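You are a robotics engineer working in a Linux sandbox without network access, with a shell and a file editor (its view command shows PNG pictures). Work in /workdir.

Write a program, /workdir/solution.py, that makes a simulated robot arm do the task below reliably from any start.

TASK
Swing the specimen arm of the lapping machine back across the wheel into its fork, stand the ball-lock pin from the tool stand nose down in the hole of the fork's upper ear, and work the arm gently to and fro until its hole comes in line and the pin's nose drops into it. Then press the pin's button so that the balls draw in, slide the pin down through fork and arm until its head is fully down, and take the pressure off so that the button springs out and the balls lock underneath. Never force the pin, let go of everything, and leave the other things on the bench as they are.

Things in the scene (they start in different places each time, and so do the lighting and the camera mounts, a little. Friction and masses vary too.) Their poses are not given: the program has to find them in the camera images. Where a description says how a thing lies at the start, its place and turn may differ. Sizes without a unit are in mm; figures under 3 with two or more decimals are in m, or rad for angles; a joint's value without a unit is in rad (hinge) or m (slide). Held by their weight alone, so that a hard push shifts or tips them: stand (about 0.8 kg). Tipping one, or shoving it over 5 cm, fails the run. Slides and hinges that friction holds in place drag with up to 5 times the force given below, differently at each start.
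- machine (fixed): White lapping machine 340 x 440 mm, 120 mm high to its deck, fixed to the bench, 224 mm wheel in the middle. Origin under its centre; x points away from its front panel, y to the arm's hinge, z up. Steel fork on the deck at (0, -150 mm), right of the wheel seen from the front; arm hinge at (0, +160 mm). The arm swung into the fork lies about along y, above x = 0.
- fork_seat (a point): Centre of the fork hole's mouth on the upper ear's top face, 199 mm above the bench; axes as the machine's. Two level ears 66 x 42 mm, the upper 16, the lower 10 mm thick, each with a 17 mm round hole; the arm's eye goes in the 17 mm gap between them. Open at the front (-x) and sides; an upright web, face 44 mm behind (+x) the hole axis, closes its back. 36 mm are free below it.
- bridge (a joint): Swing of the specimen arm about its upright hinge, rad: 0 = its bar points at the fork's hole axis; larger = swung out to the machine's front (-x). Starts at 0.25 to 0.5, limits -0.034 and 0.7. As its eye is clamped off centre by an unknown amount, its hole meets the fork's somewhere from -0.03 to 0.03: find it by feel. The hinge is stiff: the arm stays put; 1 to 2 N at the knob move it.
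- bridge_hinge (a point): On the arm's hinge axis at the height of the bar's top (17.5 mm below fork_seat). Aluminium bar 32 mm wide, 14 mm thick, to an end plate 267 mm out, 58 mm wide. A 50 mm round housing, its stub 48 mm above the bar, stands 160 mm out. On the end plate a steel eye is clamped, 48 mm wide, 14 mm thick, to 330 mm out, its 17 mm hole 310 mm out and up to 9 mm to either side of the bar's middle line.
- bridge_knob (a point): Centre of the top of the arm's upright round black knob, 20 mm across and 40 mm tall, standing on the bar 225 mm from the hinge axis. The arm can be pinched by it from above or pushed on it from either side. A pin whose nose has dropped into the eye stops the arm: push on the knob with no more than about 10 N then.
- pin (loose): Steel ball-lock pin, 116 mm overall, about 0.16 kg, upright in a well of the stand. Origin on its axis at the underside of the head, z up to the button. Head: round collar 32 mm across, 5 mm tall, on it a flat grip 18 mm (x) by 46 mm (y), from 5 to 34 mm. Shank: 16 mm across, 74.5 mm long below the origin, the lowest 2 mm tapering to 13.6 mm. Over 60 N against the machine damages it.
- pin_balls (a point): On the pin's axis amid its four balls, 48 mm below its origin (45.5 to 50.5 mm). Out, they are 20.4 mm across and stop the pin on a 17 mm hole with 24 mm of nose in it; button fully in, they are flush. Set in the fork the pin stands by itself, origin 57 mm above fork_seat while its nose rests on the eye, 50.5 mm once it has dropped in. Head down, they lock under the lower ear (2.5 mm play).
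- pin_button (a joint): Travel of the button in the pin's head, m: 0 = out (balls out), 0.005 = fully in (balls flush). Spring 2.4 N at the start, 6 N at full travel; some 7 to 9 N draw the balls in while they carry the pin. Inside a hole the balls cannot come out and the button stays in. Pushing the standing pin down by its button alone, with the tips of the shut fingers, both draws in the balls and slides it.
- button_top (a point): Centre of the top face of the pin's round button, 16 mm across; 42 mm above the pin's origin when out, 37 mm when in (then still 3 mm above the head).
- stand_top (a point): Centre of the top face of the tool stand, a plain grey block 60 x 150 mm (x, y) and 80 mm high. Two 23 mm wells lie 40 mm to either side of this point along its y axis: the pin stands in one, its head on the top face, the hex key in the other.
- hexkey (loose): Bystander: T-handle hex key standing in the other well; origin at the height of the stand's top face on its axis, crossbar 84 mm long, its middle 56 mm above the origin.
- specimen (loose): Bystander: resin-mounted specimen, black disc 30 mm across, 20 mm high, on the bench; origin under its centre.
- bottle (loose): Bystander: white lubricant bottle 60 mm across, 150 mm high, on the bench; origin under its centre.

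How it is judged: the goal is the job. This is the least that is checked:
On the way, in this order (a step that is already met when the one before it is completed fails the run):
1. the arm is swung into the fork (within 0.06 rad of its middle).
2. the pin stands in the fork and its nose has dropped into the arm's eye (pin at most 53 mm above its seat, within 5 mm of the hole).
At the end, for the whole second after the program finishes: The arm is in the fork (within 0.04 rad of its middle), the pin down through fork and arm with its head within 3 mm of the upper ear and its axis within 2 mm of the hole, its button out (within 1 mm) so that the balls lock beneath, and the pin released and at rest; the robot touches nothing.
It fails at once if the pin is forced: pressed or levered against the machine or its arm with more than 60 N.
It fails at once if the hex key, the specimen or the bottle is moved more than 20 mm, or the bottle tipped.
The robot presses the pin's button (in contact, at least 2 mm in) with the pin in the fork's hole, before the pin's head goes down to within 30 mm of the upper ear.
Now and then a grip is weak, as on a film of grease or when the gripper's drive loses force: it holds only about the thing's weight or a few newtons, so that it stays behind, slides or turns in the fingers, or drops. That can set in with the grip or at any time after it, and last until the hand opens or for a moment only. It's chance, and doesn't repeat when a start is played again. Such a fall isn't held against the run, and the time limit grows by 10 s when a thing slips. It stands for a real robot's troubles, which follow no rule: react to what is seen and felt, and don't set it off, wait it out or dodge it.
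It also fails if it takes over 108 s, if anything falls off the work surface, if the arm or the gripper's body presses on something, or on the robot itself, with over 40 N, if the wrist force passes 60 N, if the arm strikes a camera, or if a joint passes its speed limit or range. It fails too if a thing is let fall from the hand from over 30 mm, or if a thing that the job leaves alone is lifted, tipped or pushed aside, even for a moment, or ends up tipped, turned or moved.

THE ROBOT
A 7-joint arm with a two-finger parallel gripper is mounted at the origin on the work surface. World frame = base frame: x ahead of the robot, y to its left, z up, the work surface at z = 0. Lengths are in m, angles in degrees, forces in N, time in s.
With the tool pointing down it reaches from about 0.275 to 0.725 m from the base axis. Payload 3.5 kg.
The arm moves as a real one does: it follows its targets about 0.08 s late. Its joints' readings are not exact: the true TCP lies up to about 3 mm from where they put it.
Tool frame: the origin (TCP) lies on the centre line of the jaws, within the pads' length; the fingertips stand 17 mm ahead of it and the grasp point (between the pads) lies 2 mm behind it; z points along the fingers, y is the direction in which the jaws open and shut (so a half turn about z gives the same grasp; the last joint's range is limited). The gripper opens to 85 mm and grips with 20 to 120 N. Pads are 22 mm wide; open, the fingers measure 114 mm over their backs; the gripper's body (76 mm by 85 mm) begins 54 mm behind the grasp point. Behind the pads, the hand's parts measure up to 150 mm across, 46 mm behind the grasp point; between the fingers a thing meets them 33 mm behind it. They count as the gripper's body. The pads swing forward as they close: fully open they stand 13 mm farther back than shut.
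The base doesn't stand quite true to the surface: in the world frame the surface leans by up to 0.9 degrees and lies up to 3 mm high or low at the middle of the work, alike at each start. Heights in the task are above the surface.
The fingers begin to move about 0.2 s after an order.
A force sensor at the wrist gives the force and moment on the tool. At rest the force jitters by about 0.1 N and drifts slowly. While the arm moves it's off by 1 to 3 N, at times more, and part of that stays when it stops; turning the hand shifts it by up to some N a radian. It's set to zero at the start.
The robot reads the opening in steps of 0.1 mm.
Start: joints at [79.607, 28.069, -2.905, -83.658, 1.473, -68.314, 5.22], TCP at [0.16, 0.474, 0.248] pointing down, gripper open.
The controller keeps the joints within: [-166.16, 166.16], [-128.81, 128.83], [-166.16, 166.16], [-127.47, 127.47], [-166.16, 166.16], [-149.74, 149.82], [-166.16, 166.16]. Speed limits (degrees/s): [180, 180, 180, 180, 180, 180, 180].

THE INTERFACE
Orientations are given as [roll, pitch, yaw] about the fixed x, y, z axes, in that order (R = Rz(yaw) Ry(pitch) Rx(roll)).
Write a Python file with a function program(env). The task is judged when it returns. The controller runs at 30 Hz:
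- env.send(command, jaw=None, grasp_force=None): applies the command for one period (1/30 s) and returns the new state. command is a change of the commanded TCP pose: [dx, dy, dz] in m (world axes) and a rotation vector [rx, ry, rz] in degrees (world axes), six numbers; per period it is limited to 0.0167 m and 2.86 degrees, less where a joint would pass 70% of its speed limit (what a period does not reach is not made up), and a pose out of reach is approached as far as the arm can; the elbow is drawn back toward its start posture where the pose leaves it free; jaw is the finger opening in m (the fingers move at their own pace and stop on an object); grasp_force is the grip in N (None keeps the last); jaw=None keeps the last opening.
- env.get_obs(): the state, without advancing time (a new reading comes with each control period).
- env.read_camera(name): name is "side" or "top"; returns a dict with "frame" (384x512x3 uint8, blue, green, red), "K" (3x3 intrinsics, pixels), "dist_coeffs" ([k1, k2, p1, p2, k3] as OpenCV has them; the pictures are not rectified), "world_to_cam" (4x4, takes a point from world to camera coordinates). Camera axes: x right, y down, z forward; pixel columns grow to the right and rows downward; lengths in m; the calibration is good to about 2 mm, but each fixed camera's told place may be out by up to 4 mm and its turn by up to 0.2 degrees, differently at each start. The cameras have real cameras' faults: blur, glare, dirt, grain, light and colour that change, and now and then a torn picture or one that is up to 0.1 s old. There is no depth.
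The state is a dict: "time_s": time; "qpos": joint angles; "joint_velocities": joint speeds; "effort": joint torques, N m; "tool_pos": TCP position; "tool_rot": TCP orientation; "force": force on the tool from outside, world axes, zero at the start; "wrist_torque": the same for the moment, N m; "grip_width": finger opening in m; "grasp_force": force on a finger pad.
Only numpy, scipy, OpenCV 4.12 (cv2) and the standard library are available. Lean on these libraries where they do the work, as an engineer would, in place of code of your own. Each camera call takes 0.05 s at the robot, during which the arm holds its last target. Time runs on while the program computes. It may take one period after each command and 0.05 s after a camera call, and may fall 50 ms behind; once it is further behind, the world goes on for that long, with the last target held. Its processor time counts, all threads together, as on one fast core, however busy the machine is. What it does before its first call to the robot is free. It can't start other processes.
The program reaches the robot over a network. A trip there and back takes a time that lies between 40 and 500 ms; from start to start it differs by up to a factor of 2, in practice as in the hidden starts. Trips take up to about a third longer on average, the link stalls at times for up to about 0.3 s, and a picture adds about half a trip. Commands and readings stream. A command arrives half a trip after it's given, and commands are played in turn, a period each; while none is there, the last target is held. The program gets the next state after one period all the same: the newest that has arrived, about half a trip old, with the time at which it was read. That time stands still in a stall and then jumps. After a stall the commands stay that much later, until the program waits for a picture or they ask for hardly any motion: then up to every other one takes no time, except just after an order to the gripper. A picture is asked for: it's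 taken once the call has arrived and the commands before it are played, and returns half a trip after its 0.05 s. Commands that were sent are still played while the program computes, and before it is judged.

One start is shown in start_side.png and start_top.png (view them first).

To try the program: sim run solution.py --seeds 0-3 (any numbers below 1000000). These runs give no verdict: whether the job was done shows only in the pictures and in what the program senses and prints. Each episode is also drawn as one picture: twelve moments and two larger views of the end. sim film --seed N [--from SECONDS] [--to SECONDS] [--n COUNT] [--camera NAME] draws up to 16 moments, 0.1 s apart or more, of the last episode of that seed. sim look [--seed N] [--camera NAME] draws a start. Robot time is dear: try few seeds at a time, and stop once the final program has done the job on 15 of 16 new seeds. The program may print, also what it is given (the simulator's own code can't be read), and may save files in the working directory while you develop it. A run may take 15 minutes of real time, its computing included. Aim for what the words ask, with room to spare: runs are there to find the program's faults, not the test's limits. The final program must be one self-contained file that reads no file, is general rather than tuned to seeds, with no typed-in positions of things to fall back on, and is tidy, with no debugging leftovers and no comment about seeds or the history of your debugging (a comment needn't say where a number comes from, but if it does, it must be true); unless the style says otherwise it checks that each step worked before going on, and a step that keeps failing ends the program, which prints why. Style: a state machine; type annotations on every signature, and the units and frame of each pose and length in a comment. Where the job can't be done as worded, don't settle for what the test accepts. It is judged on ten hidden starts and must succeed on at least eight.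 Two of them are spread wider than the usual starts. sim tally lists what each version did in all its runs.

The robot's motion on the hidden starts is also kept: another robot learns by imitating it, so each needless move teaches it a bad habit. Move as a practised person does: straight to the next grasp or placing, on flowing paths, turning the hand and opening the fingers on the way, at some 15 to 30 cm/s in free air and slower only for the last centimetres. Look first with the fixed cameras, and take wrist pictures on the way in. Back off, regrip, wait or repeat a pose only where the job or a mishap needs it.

View /workdir/start_side.png

View /workdir/start_top.png

```bash
cd /workdir; ls -la; sim --help; sim run --help; sim look --help; sim film --help; nproc; python3 -V; python3 -c "import matplotlib"
```

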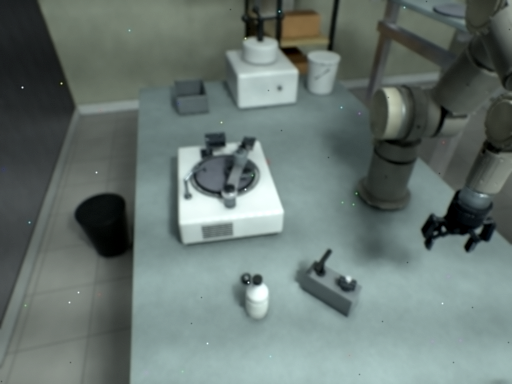

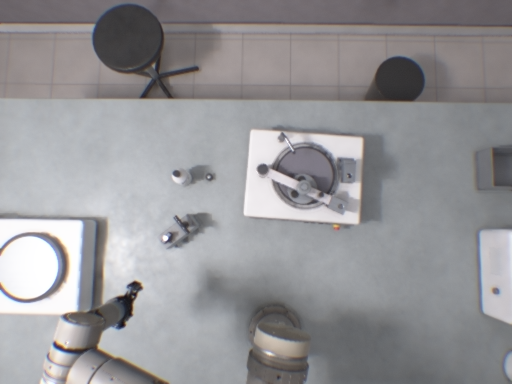

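```text
total 420
drwxr-xr-x  3 agent agent   4096 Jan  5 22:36 .
drwxr-xr-x 23 root  root    4096 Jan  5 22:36 ..
drwxr-xr-x  2 agent agent   4096 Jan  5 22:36 pics
-rw-r--r--  1 agent agent 212233 Jan  1  1970 start_side.png
-rw-r--r--  1 agent agent 203620 Jan  1  1970 start_top.png
usage: sim [-h] {run,look,film,tally} ...

positional arguments:
  {run,look,film,tally}

options:
  -h, --help            show this help message and exit
usage: sim run [-h] [--seeds SEEDS] [--film] program

positional arguments:
  program

options:
  -h, --help     show this help message and exit
  --seeds SEEDS
  --film
usage: sim look [-h] [--seed SEED] [--camera CAMERA]

options:
  -h, --help       show this help message and exit
  --seed SEED
  --camera CAMERA
usage: sim film [-h] [--seed SEED] [--from START] [--to STOP] [--n N]
                [--camera CAMERA]

options:
  -h, --help       show this help message and exit
  --seed SEED
  --from START
  --to STOP
  --n N
  --camera CAMERA
4
Python 3.13.15
Traceback (most recent call last):
  File "<string>", line 1, in <module>
    import matplotlib
ModuleNotFoundError: No module named 'matplotlib'
```

```bash
cd /workdir; mkdir -p data; cat > grab.py <<'E'
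import numpy as np, pickle, time, os
def program(env):
    o=env.get_obs(); print(o)
    d={'obs':o,'side':[],'top':[]}
    for i in range(4):
        for c in ('side','top'):
            d[c].append(env.read_camera(c)); print(env.get_obs()['time_s'],end=' ')
    for c in ('side','top'):
        print(c,{k:np.round(v,4).tolist() for k,v in d[c][0].items() if k!='frame'})
    pickle.dump(d,open('/workdir/data/g_%d.pkl'%(time.time()*1000),'wb'))
E
time sim run grab.py --seeds 0-1; ls -la data pics; sim tally
python3 -c "
import cv2
a=cv2.imread('start_top.png')[110:270,140:380];b=cv2.imread('start_side.png')[120:330,160:400]
cv2.imwrite('a.png',cv2.resize(a,None,fx=6,fy=6,interpolation=cv2.INTER_CUBIC));cv2.imwrite('b.png',cv2.resize(b,None,fx=6,fy=6,interpolation=cv2.INTER_CUBIC))"
```

View /workdir/a.png

View /workdir/b.png

```text
seed 0: ran (4.02 s)
  peaks (forces smoothed over 0.04 s; joint_speed as a share of its limit): {'wrist_N': 0.24, 'joint_speed': 0.0}
  printed:
    {'time_s': 0.0, 'qpos': array([ 79.60700082,  28.51307191,  -2.80722897, -84.03210466,
             1.53072998, -68.31405948,   5.22002605]), 'joint_velocities': array([-0.10977236,  0.24530381,  0.00311491, -0.15512254,  0.13767192,
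            0.15509035,  0.00937343]), 'effort': array([ 1.49313681e-01, -6.37018960e+01, -7.02928350e+00,  2.29176579e+01,
           -1.96379642e+00, -7.95208795e-02,  4.37436823e-02]), 'tool_pos': array([0.15861641, 0.47024553, 0.24225773]), 'tool_rot': array([179.99918502,   0.82727147,  71.33458916]), 'force': array([0., 0., 0.]), 'wrist_torque': array([-0.0033253 , -0.00215093, -0.00500178]), 'grasp_force': 0.0, 'grip_width': 0.085442}
    0.2333 0.575 0.8917 1.2333 1.575 1.95 2.3 2.6 side {'K': [[348.8213, 0.0, 255.5], [0.0, 348.8213, 191.5], [0.0, 0.0, 1.0]], 'dist_coeffs': [-0.05, 0.06, 0.0, 0.0, 0.0], 'world_to_cam': [[-0.9687, 0.248, 0.0075, 0.5014], [0.1463, 0.595, -0.7903, 0.013], [-0.2005, -0.7645, -0.6127, 1.3725], [0.0, 0.0, 0.0, 1.0]]}
    top {'K': [[348.56, 0.0, 259.388], [0.0, 348.128, 192.5], [0.0, 0.0, 1.0]], 'dist_coeffs': [-0.0547, 0.0589, -0.0007, 0.0007, -0.0194], 'world_to_cam': [[-0.006, -0.9999, 0.0151, 0.0445], [-0.9951, 0.0044, -0.0992, 0.5393], [0.0991, -0.0156, -0.9949, 1.3582], [0.0, 0.0, 0.0, 1.0]]}
seed 1: ran (3.5 s)
  peaks (forces smoothed over 0.04 s; joint_speed as a share of its limit): {'wrist_N': 0.24, 'joint_speed': 0.0}
  printed:
    {'time_s': 0.0, 'qpos': array([ 79.60726437,  28.51331343,  -2.80759651, -84.03236699,
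             1.53080442, -68.31336239,   5.21950514]), 'joint_velocities': array([-0.08996393,  0.29561012,  0.26155432, -0.03793686,  0.15467561,
            0.05226915,  0.04818175]), 'effort': array([ 1.55698708e-01, -6.36543853e+01, -7.00644339e+00,  2.29742141e+01,
           -1.92147452e+00, -6.12734544e-02,  4.29997930e-02]), 'tool_pos': array([0.15861712, 0.47024624, 0.24225472]), 'tool_rot': array([179.99908952,   0.82705825,  71.33501369]), 'force': array([0., 0., 0.]), 'wrist_torque': array([ 0.00493581, -0.0112929 ,  0.00334112]), 'grasp_force': 0.0, 'grip_width': 0.085442}
    0.2 0.4333 0.7667 1.025 1.2917 1.575 1.8417 2.125 side {'K': [[348.8213, 0.0, 255.5], [0.0, 348.8213, 191.5], [0.0, 0.0, 1.0]], 'dist_coeffs': [-0.05, 0.06, 0.0, 0.0, 0.0], 'world_to_cam': [[-0.9606, 0.2766, -0.0267, 0.4933], [0.1915, 0.5892, -0.785, -0.0174], [-0.2014, -0.7592, -0.619, 1.3942], [0.0, 0.0, 0.0, 1.0]]}
    top {'K': [[348.56, 0.0, 259.388], [0.0, 348.128, 192.5], [0.0, 0.0, 1.0]], 'dist_coeffs': [-0.0547, 0.0589, -0.0007, 0.0007, -0.0194], 'world_to_cam': [[-0.0205, -0.9997, 0.0125, 0.0632], [-0.9941, 0.0191, -0.1068, 0.535], [0.1065, -0.0146, -0.9942, 1.3789], [0.0, 0.0, 0.0, 1.0]]}
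2 run
data:
total 9232
drwxr-xr-x 2 agent agent    4096 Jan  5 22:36 .
drwxr-xr-x 4 agent agent    4096 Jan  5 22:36 ..
-rw-r--r-- 1 agent agent 4722583 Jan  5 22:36 g_1799188607229.pkl
-rw-r--r-- 1 agent agent 4722583 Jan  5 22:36 g_1799188607634.pkl

pics:
total 8
drwxr-xr-x 2 agent agent 4096 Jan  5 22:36 .
drwxr-xr-x 4 agent agent 4096 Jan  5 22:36 ..
version 1, grab.py: 2 runs, on seeds 0-1; peak wrist force 0 N, highest fall 0 mm, largest shift of a thing to be left alone 0 mm
The program as it stands hasn't run.

real	0m7.415s
user	0m0.021s
sys	0m0.007s
```

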